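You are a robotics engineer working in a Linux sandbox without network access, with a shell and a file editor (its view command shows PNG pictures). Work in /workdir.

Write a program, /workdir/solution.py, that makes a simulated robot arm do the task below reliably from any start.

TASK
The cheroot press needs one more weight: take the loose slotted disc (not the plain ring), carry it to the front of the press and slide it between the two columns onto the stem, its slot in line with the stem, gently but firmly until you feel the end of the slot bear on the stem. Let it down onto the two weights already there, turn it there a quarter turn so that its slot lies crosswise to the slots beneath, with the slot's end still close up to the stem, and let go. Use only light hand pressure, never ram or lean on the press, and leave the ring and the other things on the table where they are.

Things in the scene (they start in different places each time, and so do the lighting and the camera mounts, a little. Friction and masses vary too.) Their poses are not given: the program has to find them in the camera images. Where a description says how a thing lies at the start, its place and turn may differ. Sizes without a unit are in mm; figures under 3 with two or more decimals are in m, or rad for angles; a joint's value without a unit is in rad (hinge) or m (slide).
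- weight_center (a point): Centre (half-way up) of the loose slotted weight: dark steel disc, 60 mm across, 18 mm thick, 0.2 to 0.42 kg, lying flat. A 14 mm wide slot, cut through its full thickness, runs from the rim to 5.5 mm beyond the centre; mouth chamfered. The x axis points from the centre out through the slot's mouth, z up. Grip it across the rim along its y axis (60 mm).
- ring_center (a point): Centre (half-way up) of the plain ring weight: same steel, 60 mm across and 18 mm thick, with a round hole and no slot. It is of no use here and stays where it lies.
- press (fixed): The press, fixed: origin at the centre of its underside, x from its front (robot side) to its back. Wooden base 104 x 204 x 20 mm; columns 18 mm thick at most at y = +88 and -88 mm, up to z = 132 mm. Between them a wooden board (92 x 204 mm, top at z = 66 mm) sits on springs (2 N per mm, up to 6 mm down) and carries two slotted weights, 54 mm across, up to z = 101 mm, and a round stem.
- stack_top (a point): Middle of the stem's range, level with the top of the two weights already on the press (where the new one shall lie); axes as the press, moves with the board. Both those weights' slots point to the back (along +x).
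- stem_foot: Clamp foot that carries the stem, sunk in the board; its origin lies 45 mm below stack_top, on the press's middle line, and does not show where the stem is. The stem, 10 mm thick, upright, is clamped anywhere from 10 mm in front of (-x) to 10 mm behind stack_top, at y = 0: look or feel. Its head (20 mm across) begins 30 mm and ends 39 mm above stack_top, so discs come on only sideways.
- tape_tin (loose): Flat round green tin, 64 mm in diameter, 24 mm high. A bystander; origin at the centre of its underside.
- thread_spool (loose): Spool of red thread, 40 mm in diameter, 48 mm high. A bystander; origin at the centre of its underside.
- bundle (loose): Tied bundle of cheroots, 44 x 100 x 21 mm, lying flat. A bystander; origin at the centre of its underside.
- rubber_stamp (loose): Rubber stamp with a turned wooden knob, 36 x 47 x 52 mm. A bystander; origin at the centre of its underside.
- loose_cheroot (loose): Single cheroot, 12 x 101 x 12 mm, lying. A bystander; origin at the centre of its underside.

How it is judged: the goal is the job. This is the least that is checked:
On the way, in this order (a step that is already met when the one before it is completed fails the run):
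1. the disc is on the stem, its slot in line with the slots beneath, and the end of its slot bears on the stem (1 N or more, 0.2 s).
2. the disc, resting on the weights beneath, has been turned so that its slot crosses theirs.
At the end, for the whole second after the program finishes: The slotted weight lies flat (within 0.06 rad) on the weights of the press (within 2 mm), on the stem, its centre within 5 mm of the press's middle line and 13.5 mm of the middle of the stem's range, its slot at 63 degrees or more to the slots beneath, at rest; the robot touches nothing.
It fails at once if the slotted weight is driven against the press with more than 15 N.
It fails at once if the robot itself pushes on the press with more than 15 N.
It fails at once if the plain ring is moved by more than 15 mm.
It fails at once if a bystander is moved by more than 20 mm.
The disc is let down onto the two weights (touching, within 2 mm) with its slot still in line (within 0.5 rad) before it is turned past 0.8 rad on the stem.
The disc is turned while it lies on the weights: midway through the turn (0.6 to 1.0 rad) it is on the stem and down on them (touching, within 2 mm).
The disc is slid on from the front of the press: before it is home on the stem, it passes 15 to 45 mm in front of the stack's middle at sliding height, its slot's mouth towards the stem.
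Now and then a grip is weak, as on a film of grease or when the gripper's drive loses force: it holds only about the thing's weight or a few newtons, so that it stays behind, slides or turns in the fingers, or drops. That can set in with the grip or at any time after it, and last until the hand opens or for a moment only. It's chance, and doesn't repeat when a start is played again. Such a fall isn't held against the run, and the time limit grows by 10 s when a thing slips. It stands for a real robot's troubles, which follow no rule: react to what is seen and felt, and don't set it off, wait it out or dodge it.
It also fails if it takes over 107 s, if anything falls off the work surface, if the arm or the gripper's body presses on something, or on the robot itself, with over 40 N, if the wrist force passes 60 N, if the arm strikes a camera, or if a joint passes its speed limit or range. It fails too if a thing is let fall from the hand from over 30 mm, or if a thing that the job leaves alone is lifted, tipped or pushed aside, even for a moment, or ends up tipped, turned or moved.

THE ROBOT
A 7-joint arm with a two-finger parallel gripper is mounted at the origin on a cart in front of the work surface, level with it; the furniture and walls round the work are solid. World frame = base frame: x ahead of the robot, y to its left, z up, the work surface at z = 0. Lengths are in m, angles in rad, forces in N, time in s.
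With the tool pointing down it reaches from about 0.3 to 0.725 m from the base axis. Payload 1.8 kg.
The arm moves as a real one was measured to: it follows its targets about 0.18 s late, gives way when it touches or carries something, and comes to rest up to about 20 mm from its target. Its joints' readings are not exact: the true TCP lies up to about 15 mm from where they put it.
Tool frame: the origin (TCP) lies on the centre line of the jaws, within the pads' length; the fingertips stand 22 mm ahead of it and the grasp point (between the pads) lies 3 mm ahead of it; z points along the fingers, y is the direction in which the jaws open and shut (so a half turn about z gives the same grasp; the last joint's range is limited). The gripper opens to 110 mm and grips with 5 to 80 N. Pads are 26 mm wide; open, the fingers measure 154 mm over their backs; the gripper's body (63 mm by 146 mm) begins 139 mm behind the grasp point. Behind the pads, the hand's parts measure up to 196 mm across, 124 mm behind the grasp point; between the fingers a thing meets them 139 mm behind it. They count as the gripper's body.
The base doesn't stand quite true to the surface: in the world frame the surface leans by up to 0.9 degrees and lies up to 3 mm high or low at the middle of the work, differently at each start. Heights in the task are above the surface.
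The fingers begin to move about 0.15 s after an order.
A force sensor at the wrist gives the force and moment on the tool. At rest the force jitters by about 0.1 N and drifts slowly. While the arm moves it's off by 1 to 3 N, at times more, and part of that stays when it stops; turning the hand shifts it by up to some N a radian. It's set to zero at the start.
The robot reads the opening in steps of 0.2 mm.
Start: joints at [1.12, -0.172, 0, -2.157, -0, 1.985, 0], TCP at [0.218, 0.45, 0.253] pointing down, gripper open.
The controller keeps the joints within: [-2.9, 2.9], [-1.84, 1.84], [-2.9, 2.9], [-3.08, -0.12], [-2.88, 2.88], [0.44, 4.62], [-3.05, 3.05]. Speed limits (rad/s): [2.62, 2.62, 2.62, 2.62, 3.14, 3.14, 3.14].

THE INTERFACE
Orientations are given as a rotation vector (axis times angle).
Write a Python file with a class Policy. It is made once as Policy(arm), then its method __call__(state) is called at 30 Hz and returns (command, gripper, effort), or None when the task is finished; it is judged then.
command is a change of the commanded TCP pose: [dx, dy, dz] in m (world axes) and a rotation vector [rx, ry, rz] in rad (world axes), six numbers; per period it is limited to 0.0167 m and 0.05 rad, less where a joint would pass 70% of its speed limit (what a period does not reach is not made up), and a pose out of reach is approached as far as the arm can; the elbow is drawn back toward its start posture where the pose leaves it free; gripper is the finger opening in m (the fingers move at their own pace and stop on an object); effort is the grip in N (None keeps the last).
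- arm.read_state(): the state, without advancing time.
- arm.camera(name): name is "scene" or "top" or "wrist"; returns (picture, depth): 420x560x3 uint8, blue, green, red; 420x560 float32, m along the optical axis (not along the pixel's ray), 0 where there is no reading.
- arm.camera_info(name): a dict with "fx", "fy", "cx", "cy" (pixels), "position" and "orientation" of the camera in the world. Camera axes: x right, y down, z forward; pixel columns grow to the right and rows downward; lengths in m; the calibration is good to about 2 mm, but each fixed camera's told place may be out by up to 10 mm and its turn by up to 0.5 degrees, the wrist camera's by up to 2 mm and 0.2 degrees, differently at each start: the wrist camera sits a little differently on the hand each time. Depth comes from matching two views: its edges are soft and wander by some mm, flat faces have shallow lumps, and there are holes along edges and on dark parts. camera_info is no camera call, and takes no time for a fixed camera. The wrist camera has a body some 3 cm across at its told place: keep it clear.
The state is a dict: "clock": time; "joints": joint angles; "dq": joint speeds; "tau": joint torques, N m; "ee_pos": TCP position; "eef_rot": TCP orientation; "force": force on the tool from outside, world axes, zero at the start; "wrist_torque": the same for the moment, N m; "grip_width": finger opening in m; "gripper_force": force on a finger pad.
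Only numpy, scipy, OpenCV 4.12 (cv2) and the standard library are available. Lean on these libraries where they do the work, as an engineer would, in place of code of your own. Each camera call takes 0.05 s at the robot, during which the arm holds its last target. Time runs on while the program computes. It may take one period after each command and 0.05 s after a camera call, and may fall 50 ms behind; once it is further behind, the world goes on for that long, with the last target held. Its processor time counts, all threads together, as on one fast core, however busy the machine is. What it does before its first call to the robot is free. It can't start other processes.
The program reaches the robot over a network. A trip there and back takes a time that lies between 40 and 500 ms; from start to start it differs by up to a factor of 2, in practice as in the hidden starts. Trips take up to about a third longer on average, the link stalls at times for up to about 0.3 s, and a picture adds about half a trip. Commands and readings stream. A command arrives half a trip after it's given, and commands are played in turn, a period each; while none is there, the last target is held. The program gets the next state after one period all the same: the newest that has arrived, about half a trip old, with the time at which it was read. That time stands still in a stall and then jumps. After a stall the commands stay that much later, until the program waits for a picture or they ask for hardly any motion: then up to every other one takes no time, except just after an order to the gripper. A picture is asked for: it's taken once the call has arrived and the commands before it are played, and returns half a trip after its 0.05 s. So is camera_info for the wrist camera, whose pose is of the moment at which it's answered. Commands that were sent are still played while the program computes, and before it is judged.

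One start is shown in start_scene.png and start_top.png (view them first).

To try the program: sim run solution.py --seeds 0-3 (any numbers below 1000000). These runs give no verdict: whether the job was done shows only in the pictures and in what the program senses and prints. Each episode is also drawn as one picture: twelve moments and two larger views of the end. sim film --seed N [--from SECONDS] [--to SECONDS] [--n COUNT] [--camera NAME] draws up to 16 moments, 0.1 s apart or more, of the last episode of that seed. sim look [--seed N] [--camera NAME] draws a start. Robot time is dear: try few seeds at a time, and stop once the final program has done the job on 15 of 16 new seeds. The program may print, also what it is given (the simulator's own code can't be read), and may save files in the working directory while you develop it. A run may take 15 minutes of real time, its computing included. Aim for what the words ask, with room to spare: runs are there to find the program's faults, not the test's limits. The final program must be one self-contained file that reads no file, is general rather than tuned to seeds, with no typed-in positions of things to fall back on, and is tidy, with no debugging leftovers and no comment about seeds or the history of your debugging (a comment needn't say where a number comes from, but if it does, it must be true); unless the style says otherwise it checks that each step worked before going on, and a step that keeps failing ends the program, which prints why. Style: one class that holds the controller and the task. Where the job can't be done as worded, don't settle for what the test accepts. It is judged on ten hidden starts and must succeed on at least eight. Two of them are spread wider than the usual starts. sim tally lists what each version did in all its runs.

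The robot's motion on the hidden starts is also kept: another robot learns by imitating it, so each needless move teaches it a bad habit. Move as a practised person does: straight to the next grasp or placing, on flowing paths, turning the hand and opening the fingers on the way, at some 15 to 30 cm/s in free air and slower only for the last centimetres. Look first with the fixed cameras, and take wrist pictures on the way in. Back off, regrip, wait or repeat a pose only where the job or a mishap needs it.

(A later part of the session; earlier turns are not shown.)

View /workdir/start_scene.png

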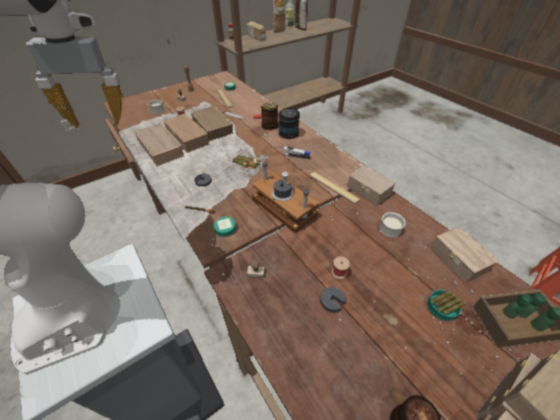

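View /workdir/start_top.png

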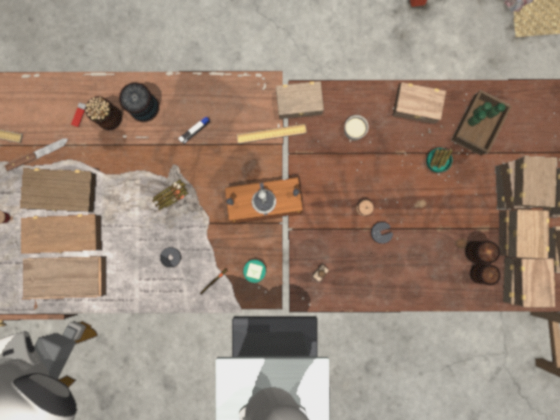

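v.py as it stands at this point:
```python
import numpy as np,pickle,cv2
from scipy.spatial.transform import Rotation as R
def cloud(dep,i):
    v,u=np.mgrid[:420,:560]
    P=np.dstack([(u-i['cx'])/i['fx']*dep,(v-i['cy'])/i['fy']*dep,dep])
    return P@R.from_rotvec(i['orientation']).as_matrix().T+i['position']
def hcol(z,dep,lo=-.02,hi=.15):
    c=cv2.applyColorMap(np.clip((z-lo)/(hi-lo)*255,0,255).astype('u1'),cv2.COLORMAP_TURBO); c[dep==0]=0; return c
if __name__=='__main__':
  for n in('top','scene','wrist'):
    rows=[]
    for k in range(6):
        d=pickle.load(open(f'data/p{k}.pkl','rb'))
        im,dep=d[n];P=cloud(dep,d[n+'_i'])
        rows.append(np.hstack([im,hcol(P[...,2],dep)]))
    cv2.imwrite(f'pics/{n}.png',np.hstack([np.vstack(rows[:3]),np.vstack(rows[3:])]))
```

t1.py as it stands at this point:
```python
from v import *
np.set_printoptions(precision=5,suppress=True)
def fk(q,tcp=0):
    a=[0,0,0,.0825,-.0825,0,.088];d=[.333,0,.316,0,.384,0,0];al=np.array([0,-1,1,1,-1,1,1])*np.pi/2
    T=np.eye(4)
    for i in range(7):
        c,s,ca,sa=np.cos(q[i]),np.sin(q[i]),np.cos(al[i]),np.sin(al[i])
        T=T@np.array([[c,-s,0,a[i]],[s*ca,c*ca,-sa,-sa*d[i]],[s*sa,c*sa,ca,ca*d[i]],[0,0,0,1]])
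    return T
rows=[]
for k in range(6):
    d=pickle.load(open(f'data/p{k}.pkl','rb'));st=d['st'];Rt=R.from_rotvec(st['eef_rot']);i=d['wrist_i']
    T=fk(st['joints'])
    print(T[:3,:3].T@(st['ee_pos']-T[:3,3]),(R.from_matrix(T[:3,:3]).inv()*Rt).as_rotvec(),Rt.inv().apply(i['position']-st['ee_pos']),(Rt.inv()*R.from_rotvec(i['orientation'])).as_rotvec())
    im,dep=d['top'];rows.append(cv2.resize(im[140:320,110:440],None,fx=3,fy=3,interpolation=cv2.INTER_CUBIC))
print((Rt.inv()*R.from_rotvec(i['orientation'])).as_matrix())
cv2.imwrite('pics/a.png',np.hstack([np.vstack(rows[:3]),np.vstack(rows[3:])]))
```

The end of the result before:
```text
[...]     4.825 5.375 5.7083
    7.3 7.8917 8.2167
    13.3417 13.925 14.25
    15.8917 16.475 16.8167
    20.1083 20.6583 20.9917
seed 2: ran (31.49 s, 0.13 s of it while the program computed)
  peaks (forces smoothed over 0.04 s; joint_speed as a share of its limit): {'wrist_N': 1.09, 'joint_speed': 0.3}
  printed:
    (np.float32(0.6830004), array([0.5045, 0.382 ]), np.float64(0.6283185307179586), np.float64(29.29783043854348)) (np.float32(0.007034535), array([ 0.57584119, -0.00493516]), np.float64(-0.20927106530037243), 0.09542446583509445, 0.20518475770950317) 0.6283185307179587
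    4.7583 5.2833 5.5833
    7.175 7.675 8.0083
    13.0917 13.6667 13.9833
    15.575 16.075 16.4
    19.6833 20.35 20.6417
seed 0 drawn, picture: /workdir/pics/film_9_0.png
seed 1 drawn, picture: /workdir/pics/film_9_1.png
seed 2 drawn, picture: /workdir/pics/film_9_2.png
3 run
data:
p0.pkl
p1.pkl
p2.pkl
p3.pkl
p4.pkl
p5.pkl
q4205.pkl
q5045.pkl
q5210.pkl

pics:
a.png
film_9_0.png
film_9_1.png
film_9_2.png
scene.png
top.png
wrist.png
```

```bash
cd /workdir; cat > plot.py <<'E'
import numpy as np,cv2
def plot(panels,fn,W=1800,H=230):
    out=[]
    for name,t,Y,*lim in panels:
        Y=np.array(Y,float).reshape(len(t),-1);t=np.array(t);im=np.full((H,W,3),255,'u1')
        lo,hi=lim[0] if lim else (Y.min(),Y.max()+1e-9)
        fx=lambda x:60+(x-t[0])/(t[-1]-t[0])*(W-70);fy=lambda y:H-15-(np.clip(y,lo,hi)-lo)/(hi-lo)*(H-30)
        for x in range(int(t[0])+1,int(t[-1])+1):
            cv2.line(im,(int(fx(x)),0),(int(fx(x)),H),(230,)*3);cv2.putText(im,str(x),(int(fx(x)),H-2),0,.4,(0,0,0))
        for y in np.linspace(lo,hi,7):
            cv2.line(im,(60,int(fy(y))),(W,int(fy(y))),(220,)*3);cv2.putText(im,'%.2f'%y,(2,int(fy(y))+4),0,.4,(0,0,0))
        for k in range(Y.shape[1]):
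            cv2.polylines(im,[np.c_[fx(t),fy(Y[:,k])].astype('i4')],0,[(0,0,220),(0,160,0),(220,0,0),(0,0,0),(0,170,220),(200,0,200),(200,200,0)][k],1,cv2.LINE_AA)
        cv2.putText(im,name,(70,14),0,.5,(0,0,0));out.append(im)
    cv2.imwrite(fn,np.vstack(out))
E
cat > t2.py <<'E'
from v import *;from plot import plot
import glob
rows=[];pan=[]
for f in sorted(glob.glob('data/q*')):
    log,pics=pickle.load(open(f,'rb'))
    rows.append(np.hstack([p[0][0] for p in pics[:4]]));rows.append(np.hstack([hcol(cloud(p[0][1],p[1])[...,2],p[0][1]) for p in pics[:4]])) if len(rows)<2 else 0
    t=[l[0]['clock'] for l in log]
    e=[(l[0]['ee_pos']-l[1])*1e3 for l in log]
    r=[(R.from_rotvec(l[0]['eef_rot'])*(R.from_rotvec([0,0,l[2]])*R.from_rotvec([np.pi,0,0])).inv()).as_rotvec()*1e3 for l in log]
    pan+=[('err',t,e,(-15,15)),('rot',t,r,(-45,45)),('F',t,[l[0]['force'] for l in log],(-3,3))]
cv2.imwrite('pics/a.png',np.vstack(rows));plot(pan,'pics/b.png',H=200)
E
python3 t2.py
```

View /workdir/pics/a.png

View /workdir/pics/b.png

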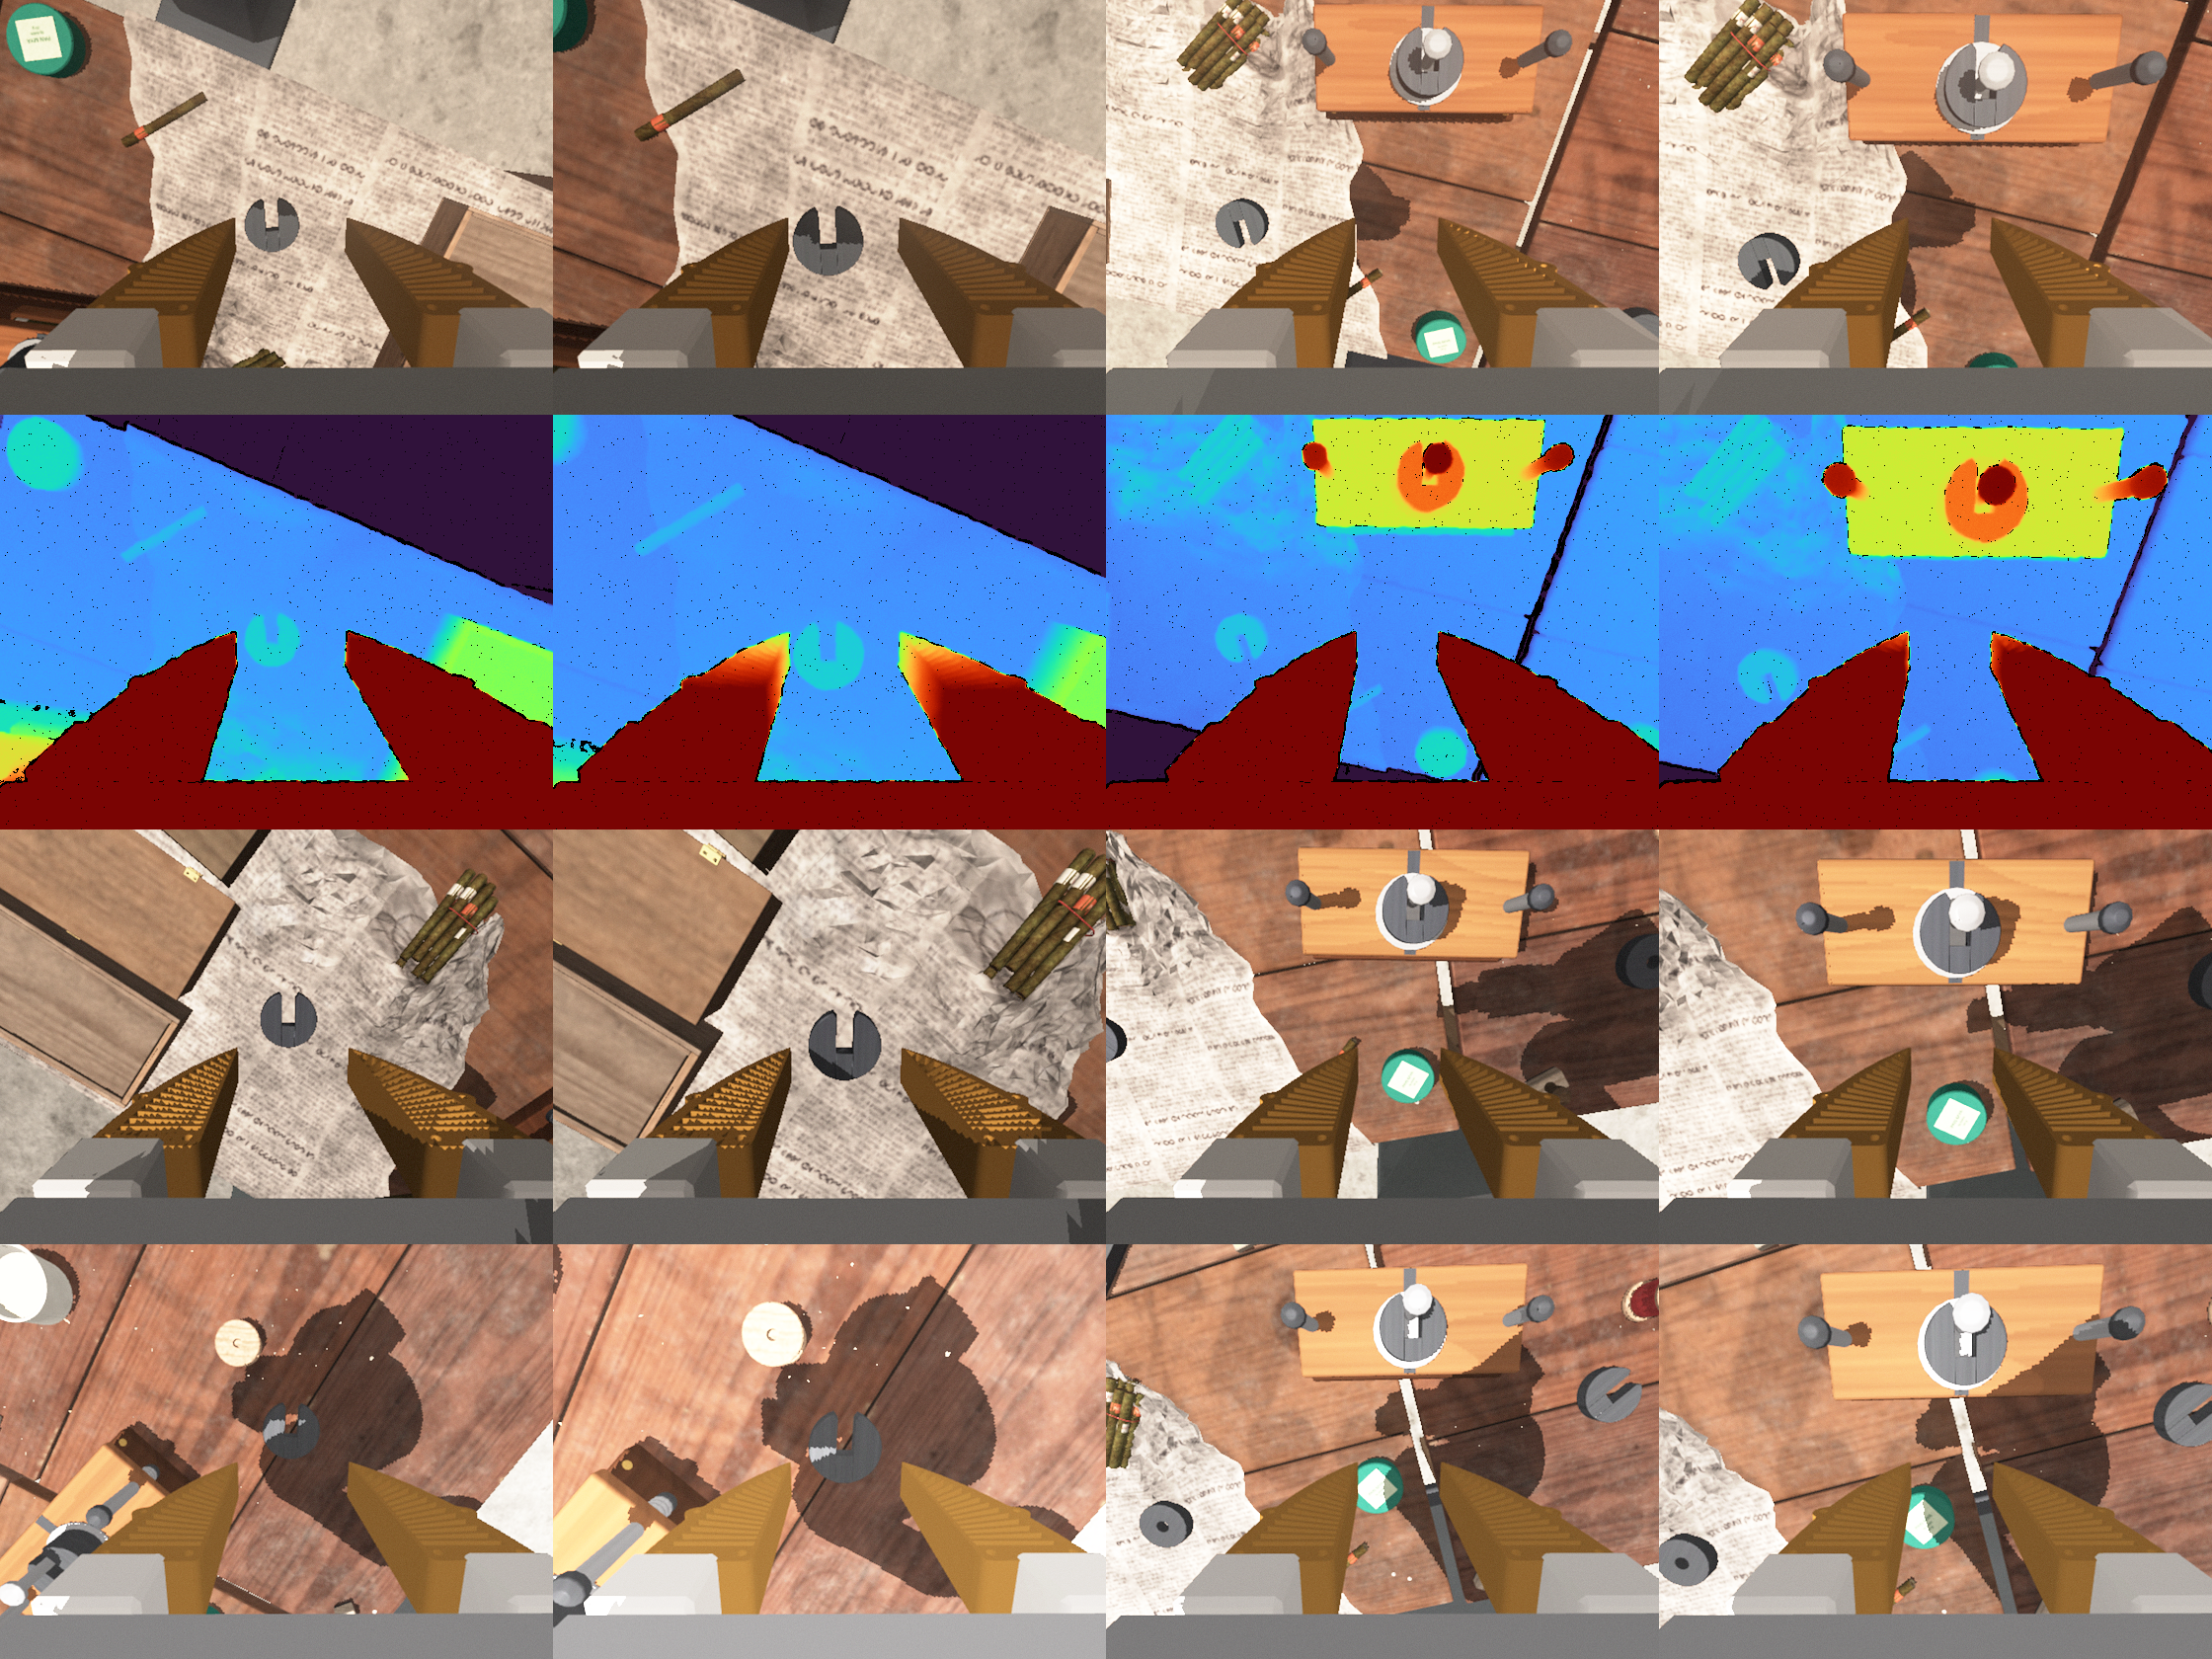

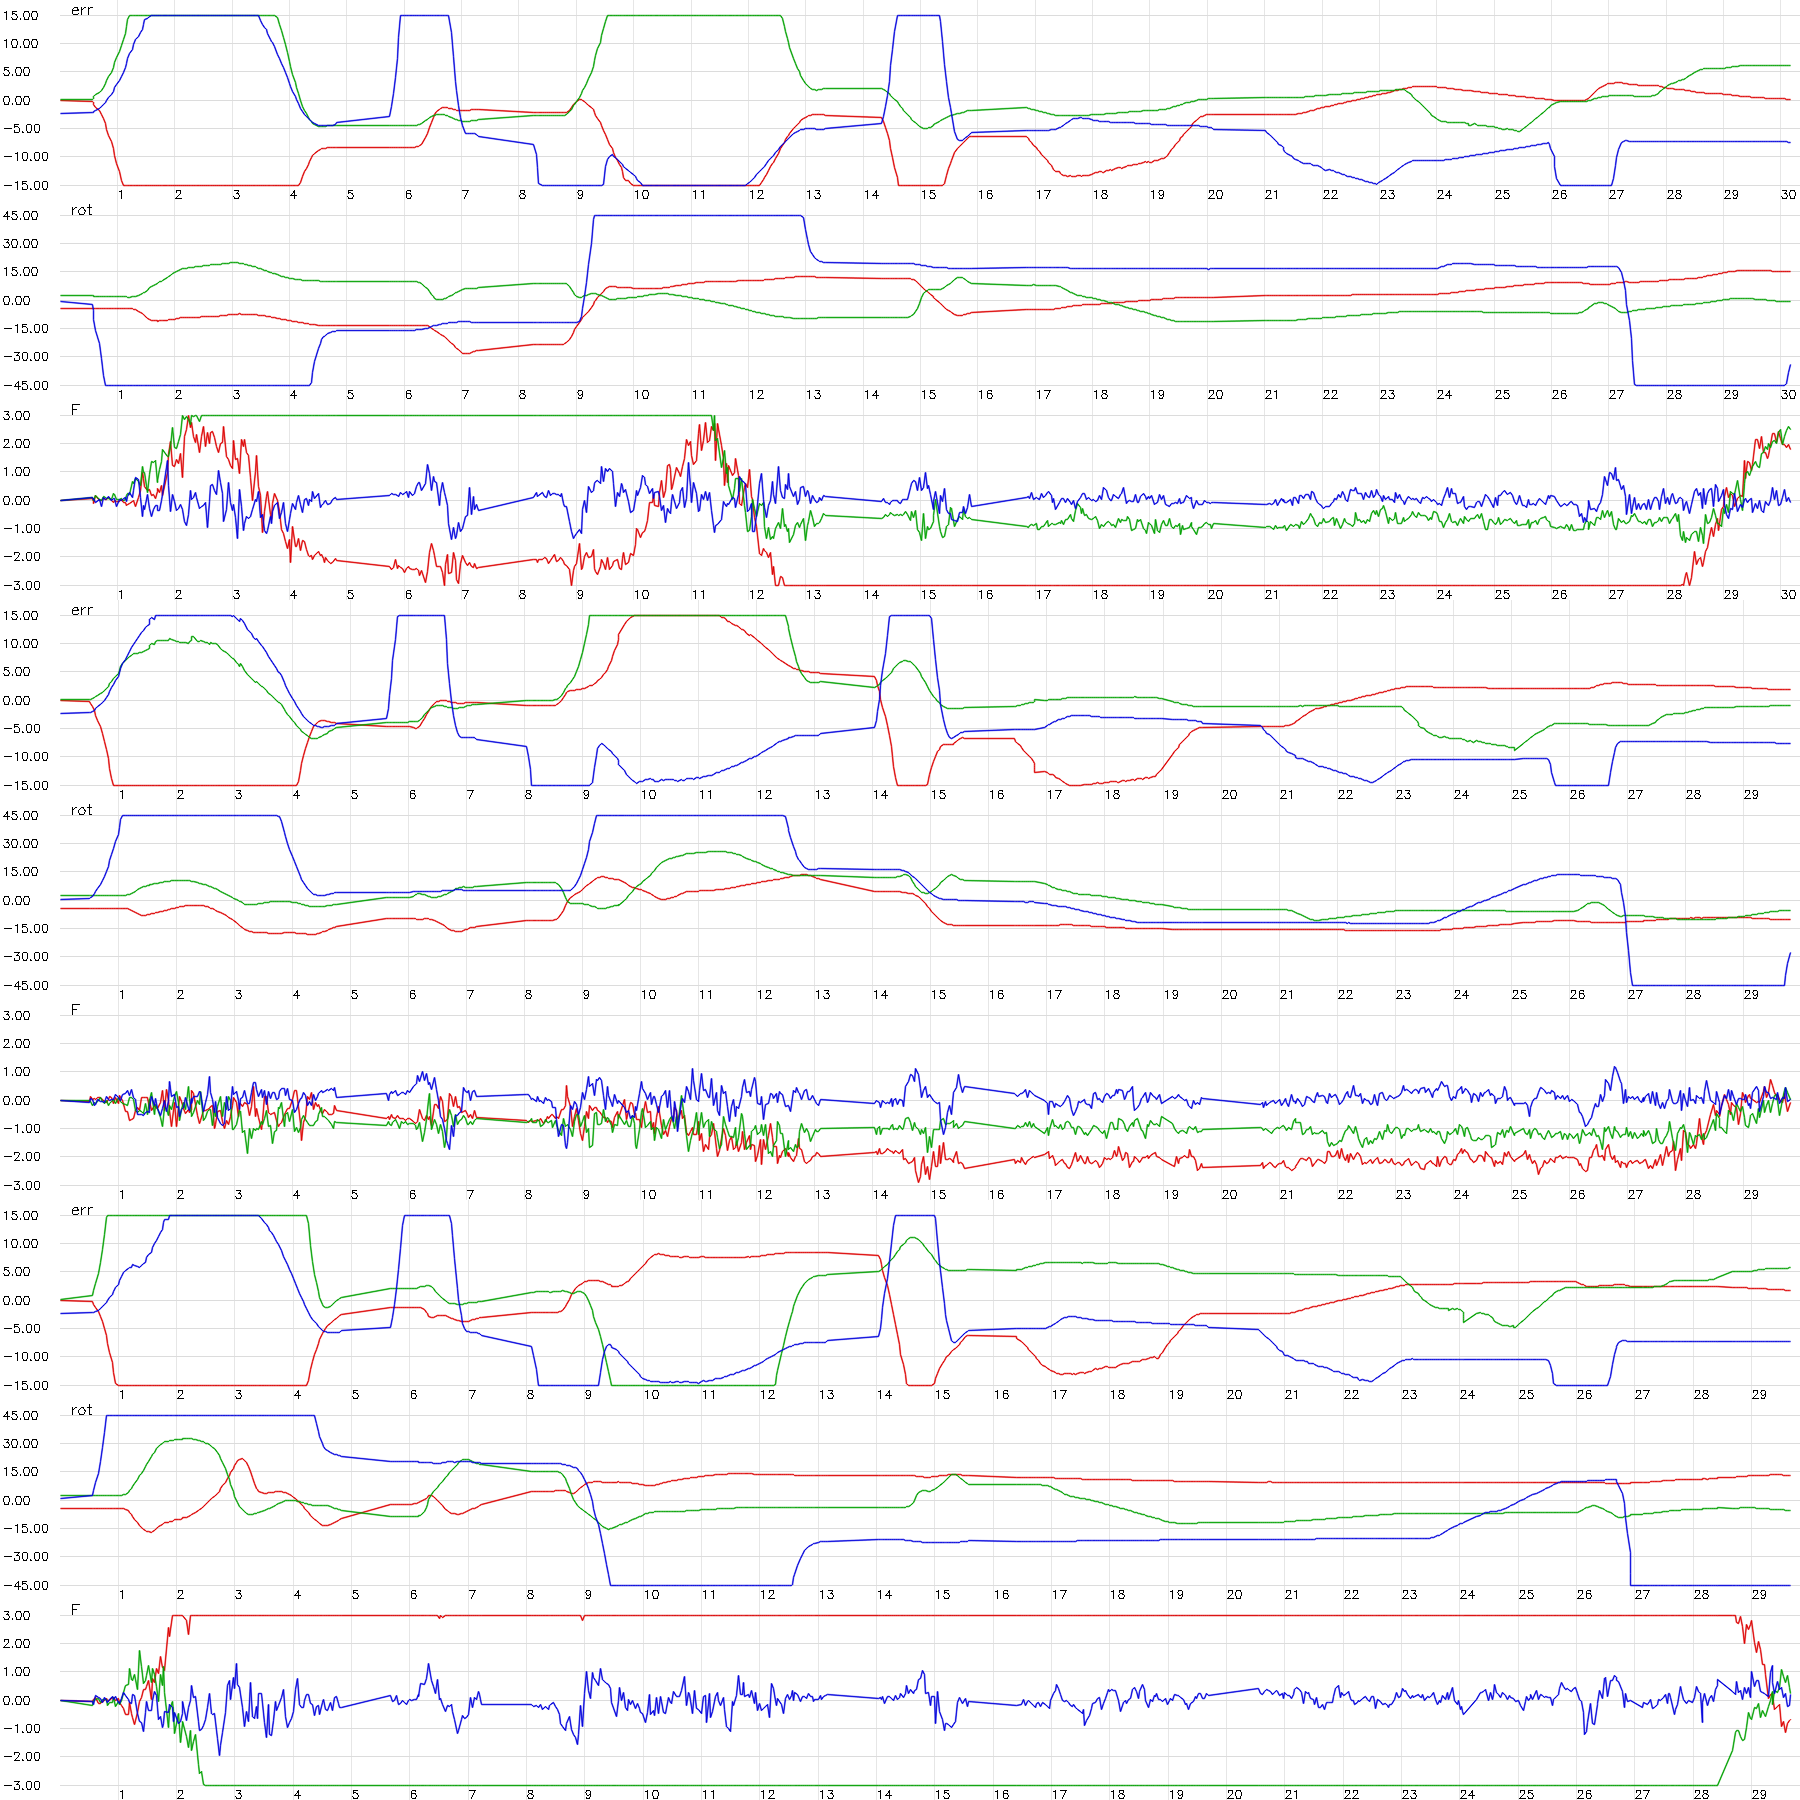

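```bash
cd /workdir; cat > kin.py <<'E'
import numpy as np
from scipy.spatial.transform import Rotation as R
def fk(q):
    a=[0,0,0,.0825,-.0825,0,.088];d=[.333,0,.316,0,.384,0,.3263];al=np.array([0,-1,1,1,-1,1,1])*np.pi/2
    T=np.eye(4);Z=[];O=[]
    for i in range(7):
        c,s,ca,sa=np.cos(q[i]),np.sin(q[i]),np.cos(al[i]),np.sin(al[i])
        T=T@np.array([[c,-s,0,a[i]],[s*ca,c*ca,-sa,-sa*d[i]],[s*sa,c*sa,ca,ca*d[i]],[0,0,0,1]]);Z.append(T[:3,2]);O.append(T[:3,3])
    Z=np.array(Z);return T,np.vstack([np.cross(Z,T[:3,3]-np.array(O)).T,Z.T])
def down(y): return R.from_rotvec([0,0,y])*R.from_rotvec([np.pi,0,0])
E
cat > t3.py <<'E'
from v import *;from plot import plot;from kin import *
import glob
pan=[]
q0=np.array([1.12, -0.172, 0, -2.157, -0, 1.985, 0]);print(fk(q0)[0])
for f in sorted(glob.glob('data/q*')):
    log,pics=pickle.load(open(f,'rb'))
    t=np.array([l[0]['clock'] for l in log]);Q=np.array([l[0]['joints'] for l in log]);E=[]
    D=13
    for k,l in enumerate(log):
        m=log[max(k-D,0)];q=Q[k].copy()
        for _ in range(3):
            T,J=fk(q);e=np.r_[m[1]-T[:3,3],(down(m[2])*R.from_matrix(T[:3,:3]).inv()).as_rotvec()];J[:,2]=0;q+=np.linalg.pinv(J)@e
        E.append((q-Q[k])*1e3)
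    t=np.arange(len(t))/30
    pan+=[('qerr r g b k y m c',t,E,(-30,30)),('dq',t,[l[0]['dq'] for l in log],(-.09,.09)),('q3,5',t,Q[:,[2,4]])]
plot(pan[:6],'pics/b.png',H=300)
a=[]
for f in sorted(glob.glob('data/q*')):
    log,pics=pickle.load(open(f,'rb'))
    a.append(np.hstack([cv2.resize(x,None,fx=3,fy=3,interpolation=cv2.INTER_CUBIC) for x in(pics[1][0][0][150:290,230:370],hcol(cloud(pics[1][0][1],pics[1][1])[...,2],pics[1][0][1],-.01,.04)[150:290,230:370],pics[4][0][0][60:200,240:380],hcol(cloud(pics[4][0][1],pics[4][1])[...,2],pics[4][0][1],.06,.15)[60:200,240:380])]))
cv2.imwrite('pics/a.png',np.vstack(a))
E
python3 t3.py
```

View /workdir/pics/a.png

View /workdir/pics/b.png

```text
[[ 4.35682446e-01  9.00100442e-01  1.46973506e-16  2.17810353e-01]
 [ 9.00100442e-01 -4.35682446e-01  8.01554022e-17  4.49986446e-01]
 [ 1.15124256e-16  1.20657644e-16 -1.00000000e+00  2.53135887e-01]
 [ 0.00000000e+00  0.00000000e+00  0.00000000e+00  1.00000000e+00]]
```

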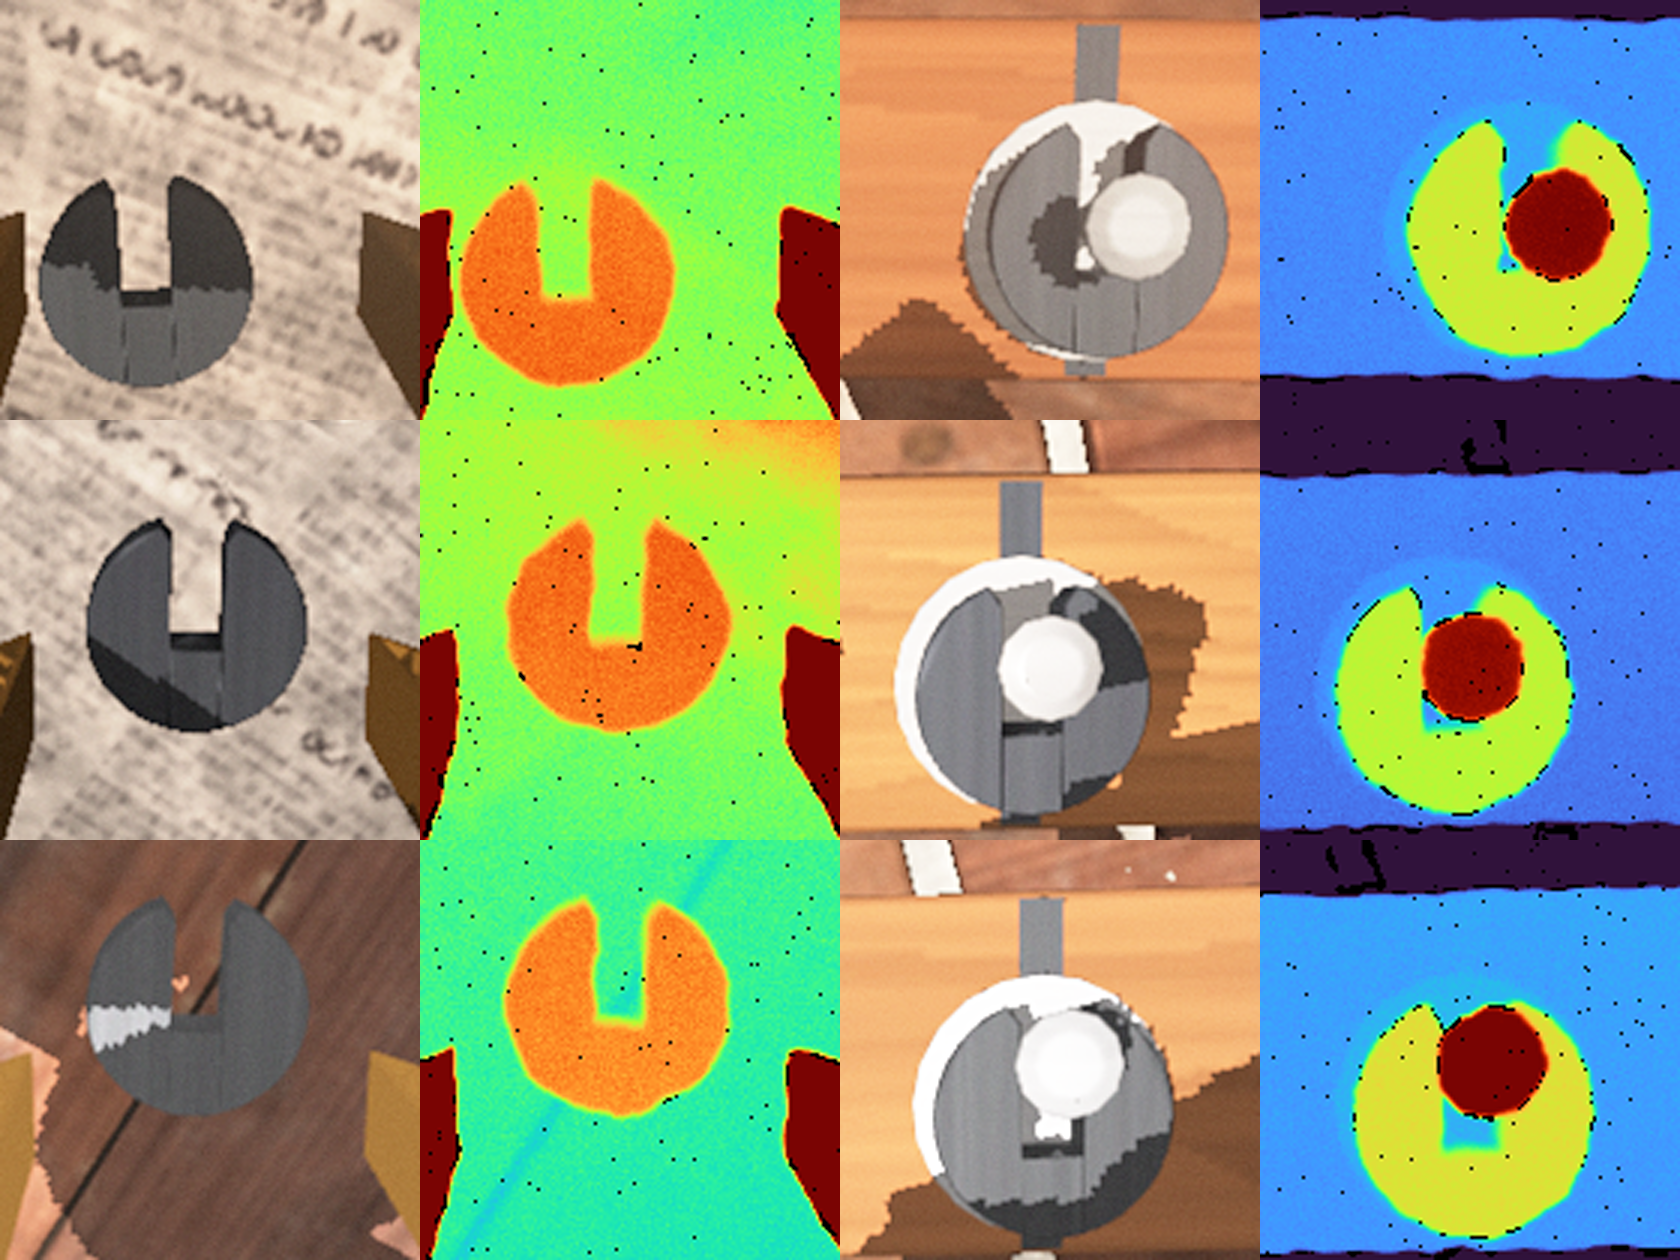

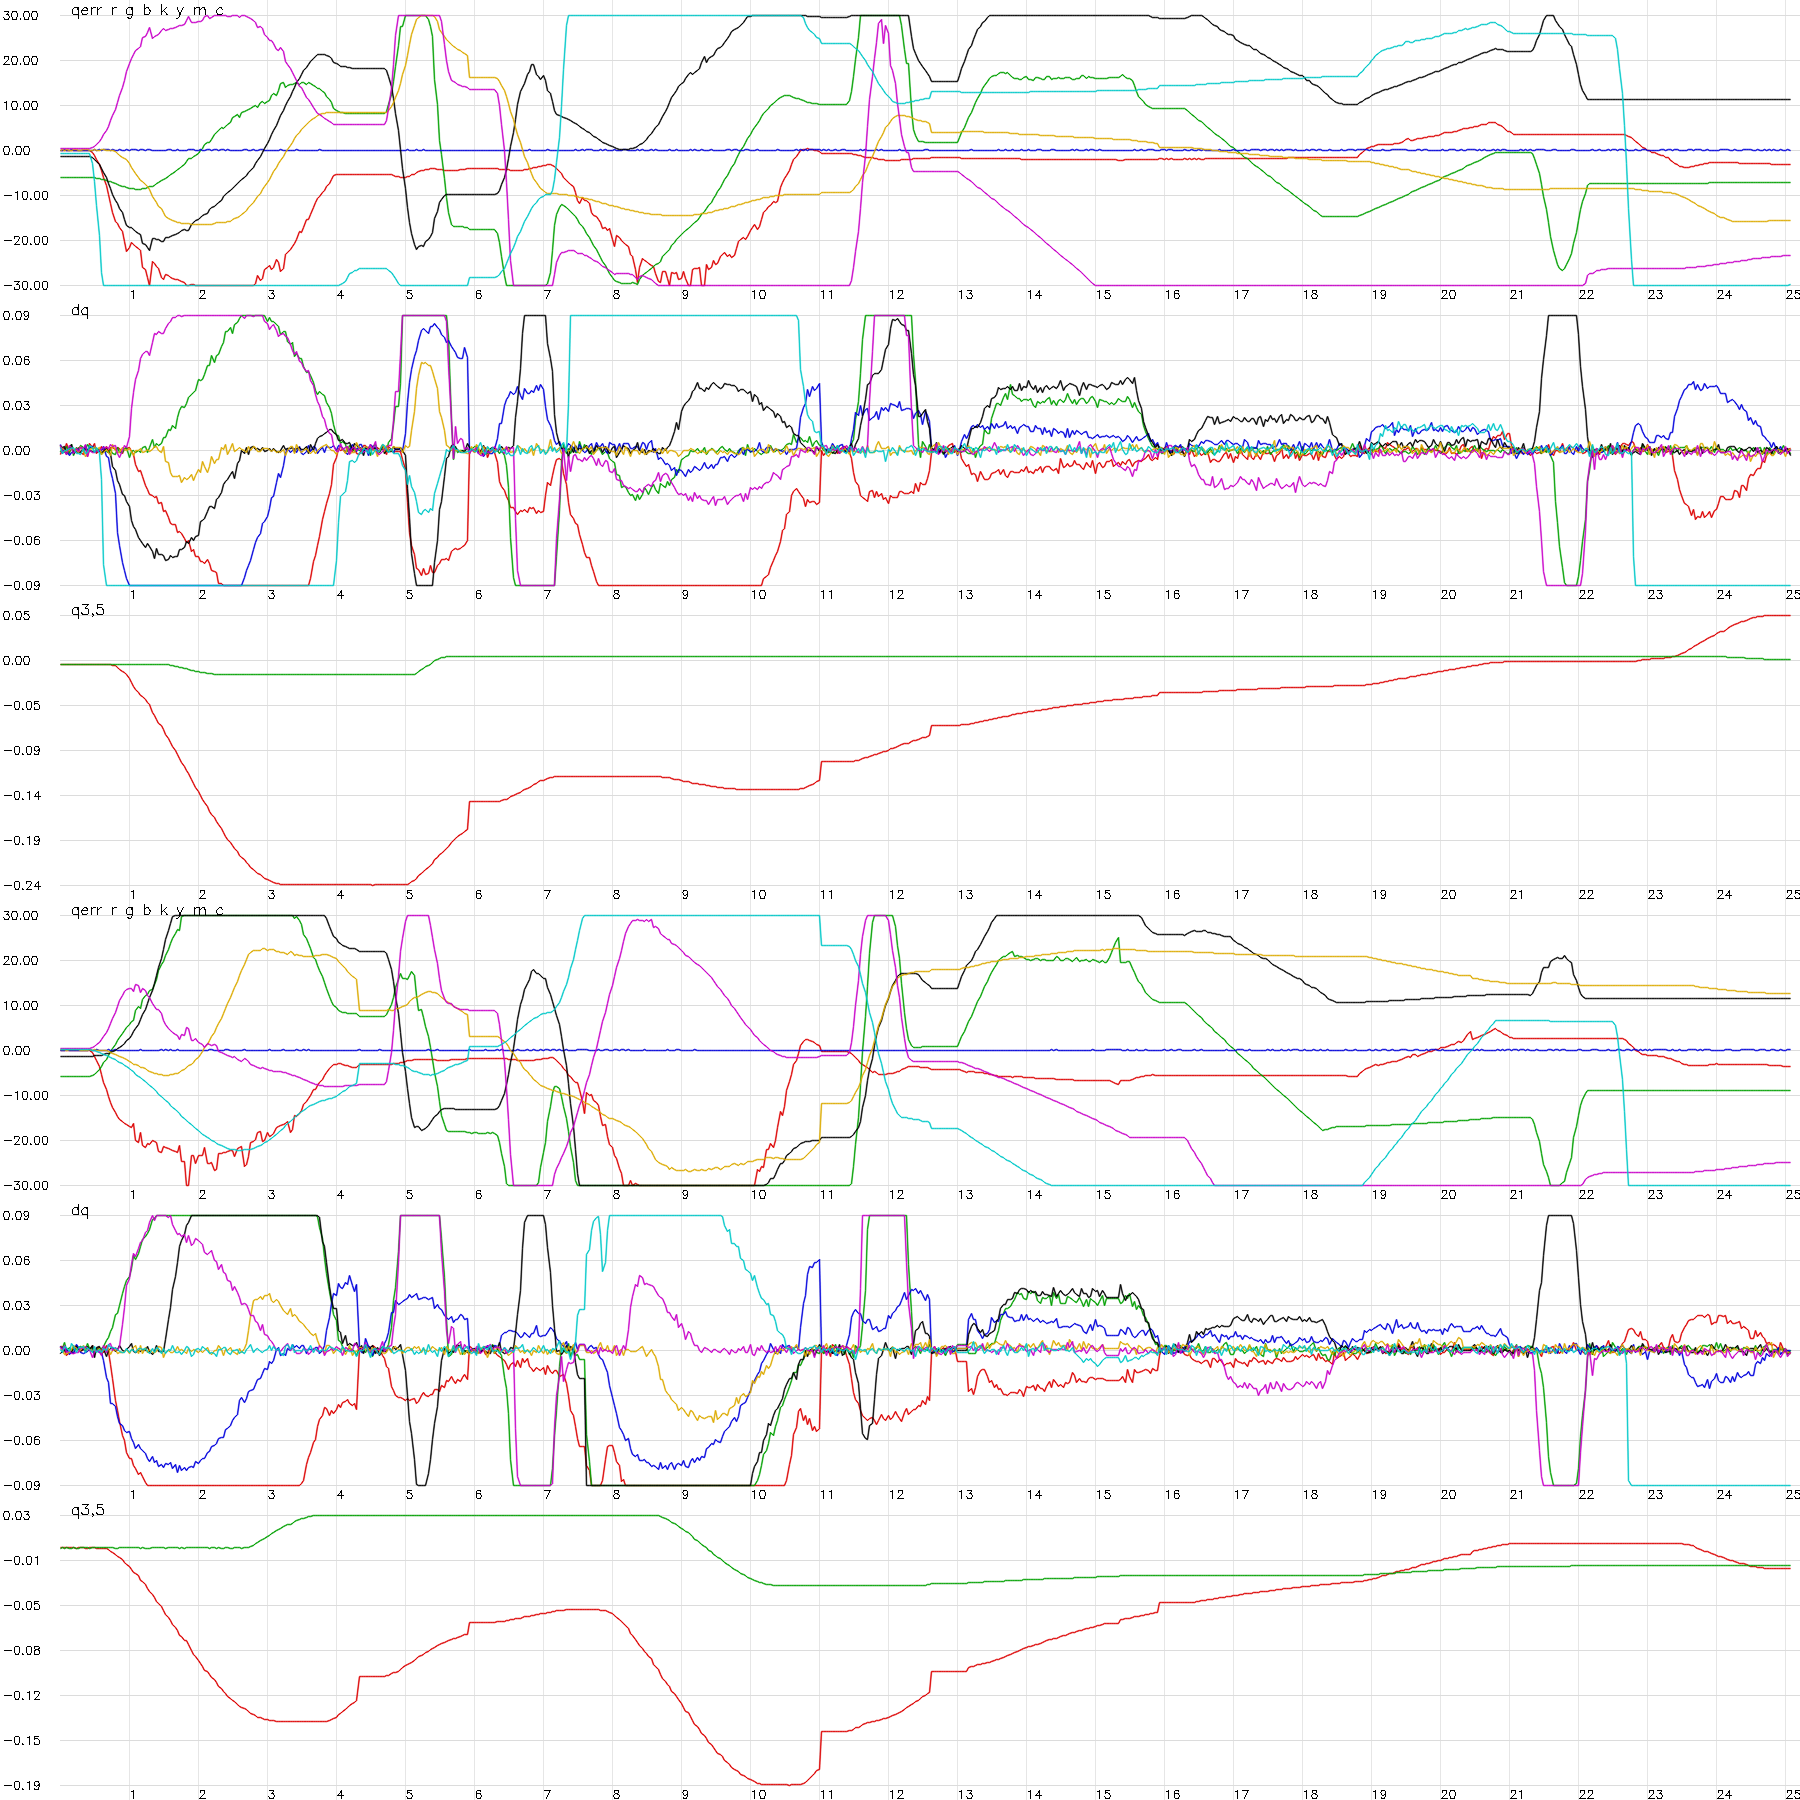

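```bash
cd /workdir; cat > t4.py <<'E'
from v import *;from plot import plot;from kin import *
import glob
np.set_printoptions(precision=2,suppress=True)
pan=[]
for f in sorted(glob.glob('data/q*')):
    log,pics=pickle.load(open(f,'rb'))
    t=np.array([l[0]['clock'] for l in log]);F=np.array([l[0]['force'] for l in log]);Rm=R.from_rotvec([l[0]['eef_rot'] for l in log]).as_matrix()
    z=Rm[:,0,0]+1j*Rm[:,1,0];A=np.c_[z,np.ones(len(z))];k=t<17
    c=np.linalg.lstsq(A[k],(F[:,0]+1j*F[:,1])[k],rcond=None)[0];r=F[:,0]+1j*F[:,1]-A@c;print(c)
    pan+=[('F',t,F),('res',t,np.c_[r.real,r.imag],(-3,3))]
    for (im,dep),i,st,_ in pics:
        P=(cloud(dep,i)-st['ee_pos'])@R.from_rotvec(st['eef_rot']).as_matrix()*1e3
        b=im.astype(float);m=(b[...,2]>1.8*b[...,0])&(dep>0)&(P[...,2]<30)&(P[...,2]>-20)&(abs(P[...,0])<25)&(abs(P[...,1])<70)
        m=cv2.erode(m.astype('u1'),np.ones((2,2)))>0
        o=[]
        for s in(1,-1):
            Q=P[m&(P[...,1]*s>0)];q=Q[(Q[:,2]>0)&(Q[:,2]<15)]
            o+=[np.percentile(Q[:,2],99.5),np.percentile(q[:,0],85),np.percentile(q[:,1]*s,15)-st['grip_width']*500]
        print(np.array(o))
plot(pan,'pics/b.png',H=200)
E
python3 t4.py
```

View /workdir/pics/b.png

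```text
[-2.42-4.43j -2.84+4.22j]
[12.65 10.92 -1.84 17.74 10.96  0.79]
[13.99 10.99 -1.88 12.09 11.29  0.54]
[12.37 10.99 -1.9  16.77 11.11  1.2 ]
[12.32 10.98 -2.18 22.92 11.13  1.13]
[12.95 10.92 -1.92 22.46 10.92  1.06]
[ 0.01-1.8j  -1.64+0.66j]
[16.18  9.61 -0.05 22.45 10.   -0.32]
[16.17  9.86 -0.04 19.86  9.88 -0.55]
[15.13  9.9   0.11 28.27  9.85 -0.45]
[14.8  10.1   0.01 19.36 10.13 -0.51]
[14.81  9.77 -0.01 23.68  9.97 -0.43]
[ 7.6 +1.99j -1.71-7.28j]
[15.17 10.36 -0.16 24.67 10.42 -0.42]
[16.84 10.39  0.09 27.79 10.29 -0.55]
[13.25 10.76 -0.01 16.79 10.88 -0.55]
[13.93 10.88  0.18 21.27 10.81 -0.75]
[14.15 10.81  0.01 24.18 11.03 -0.71]
```

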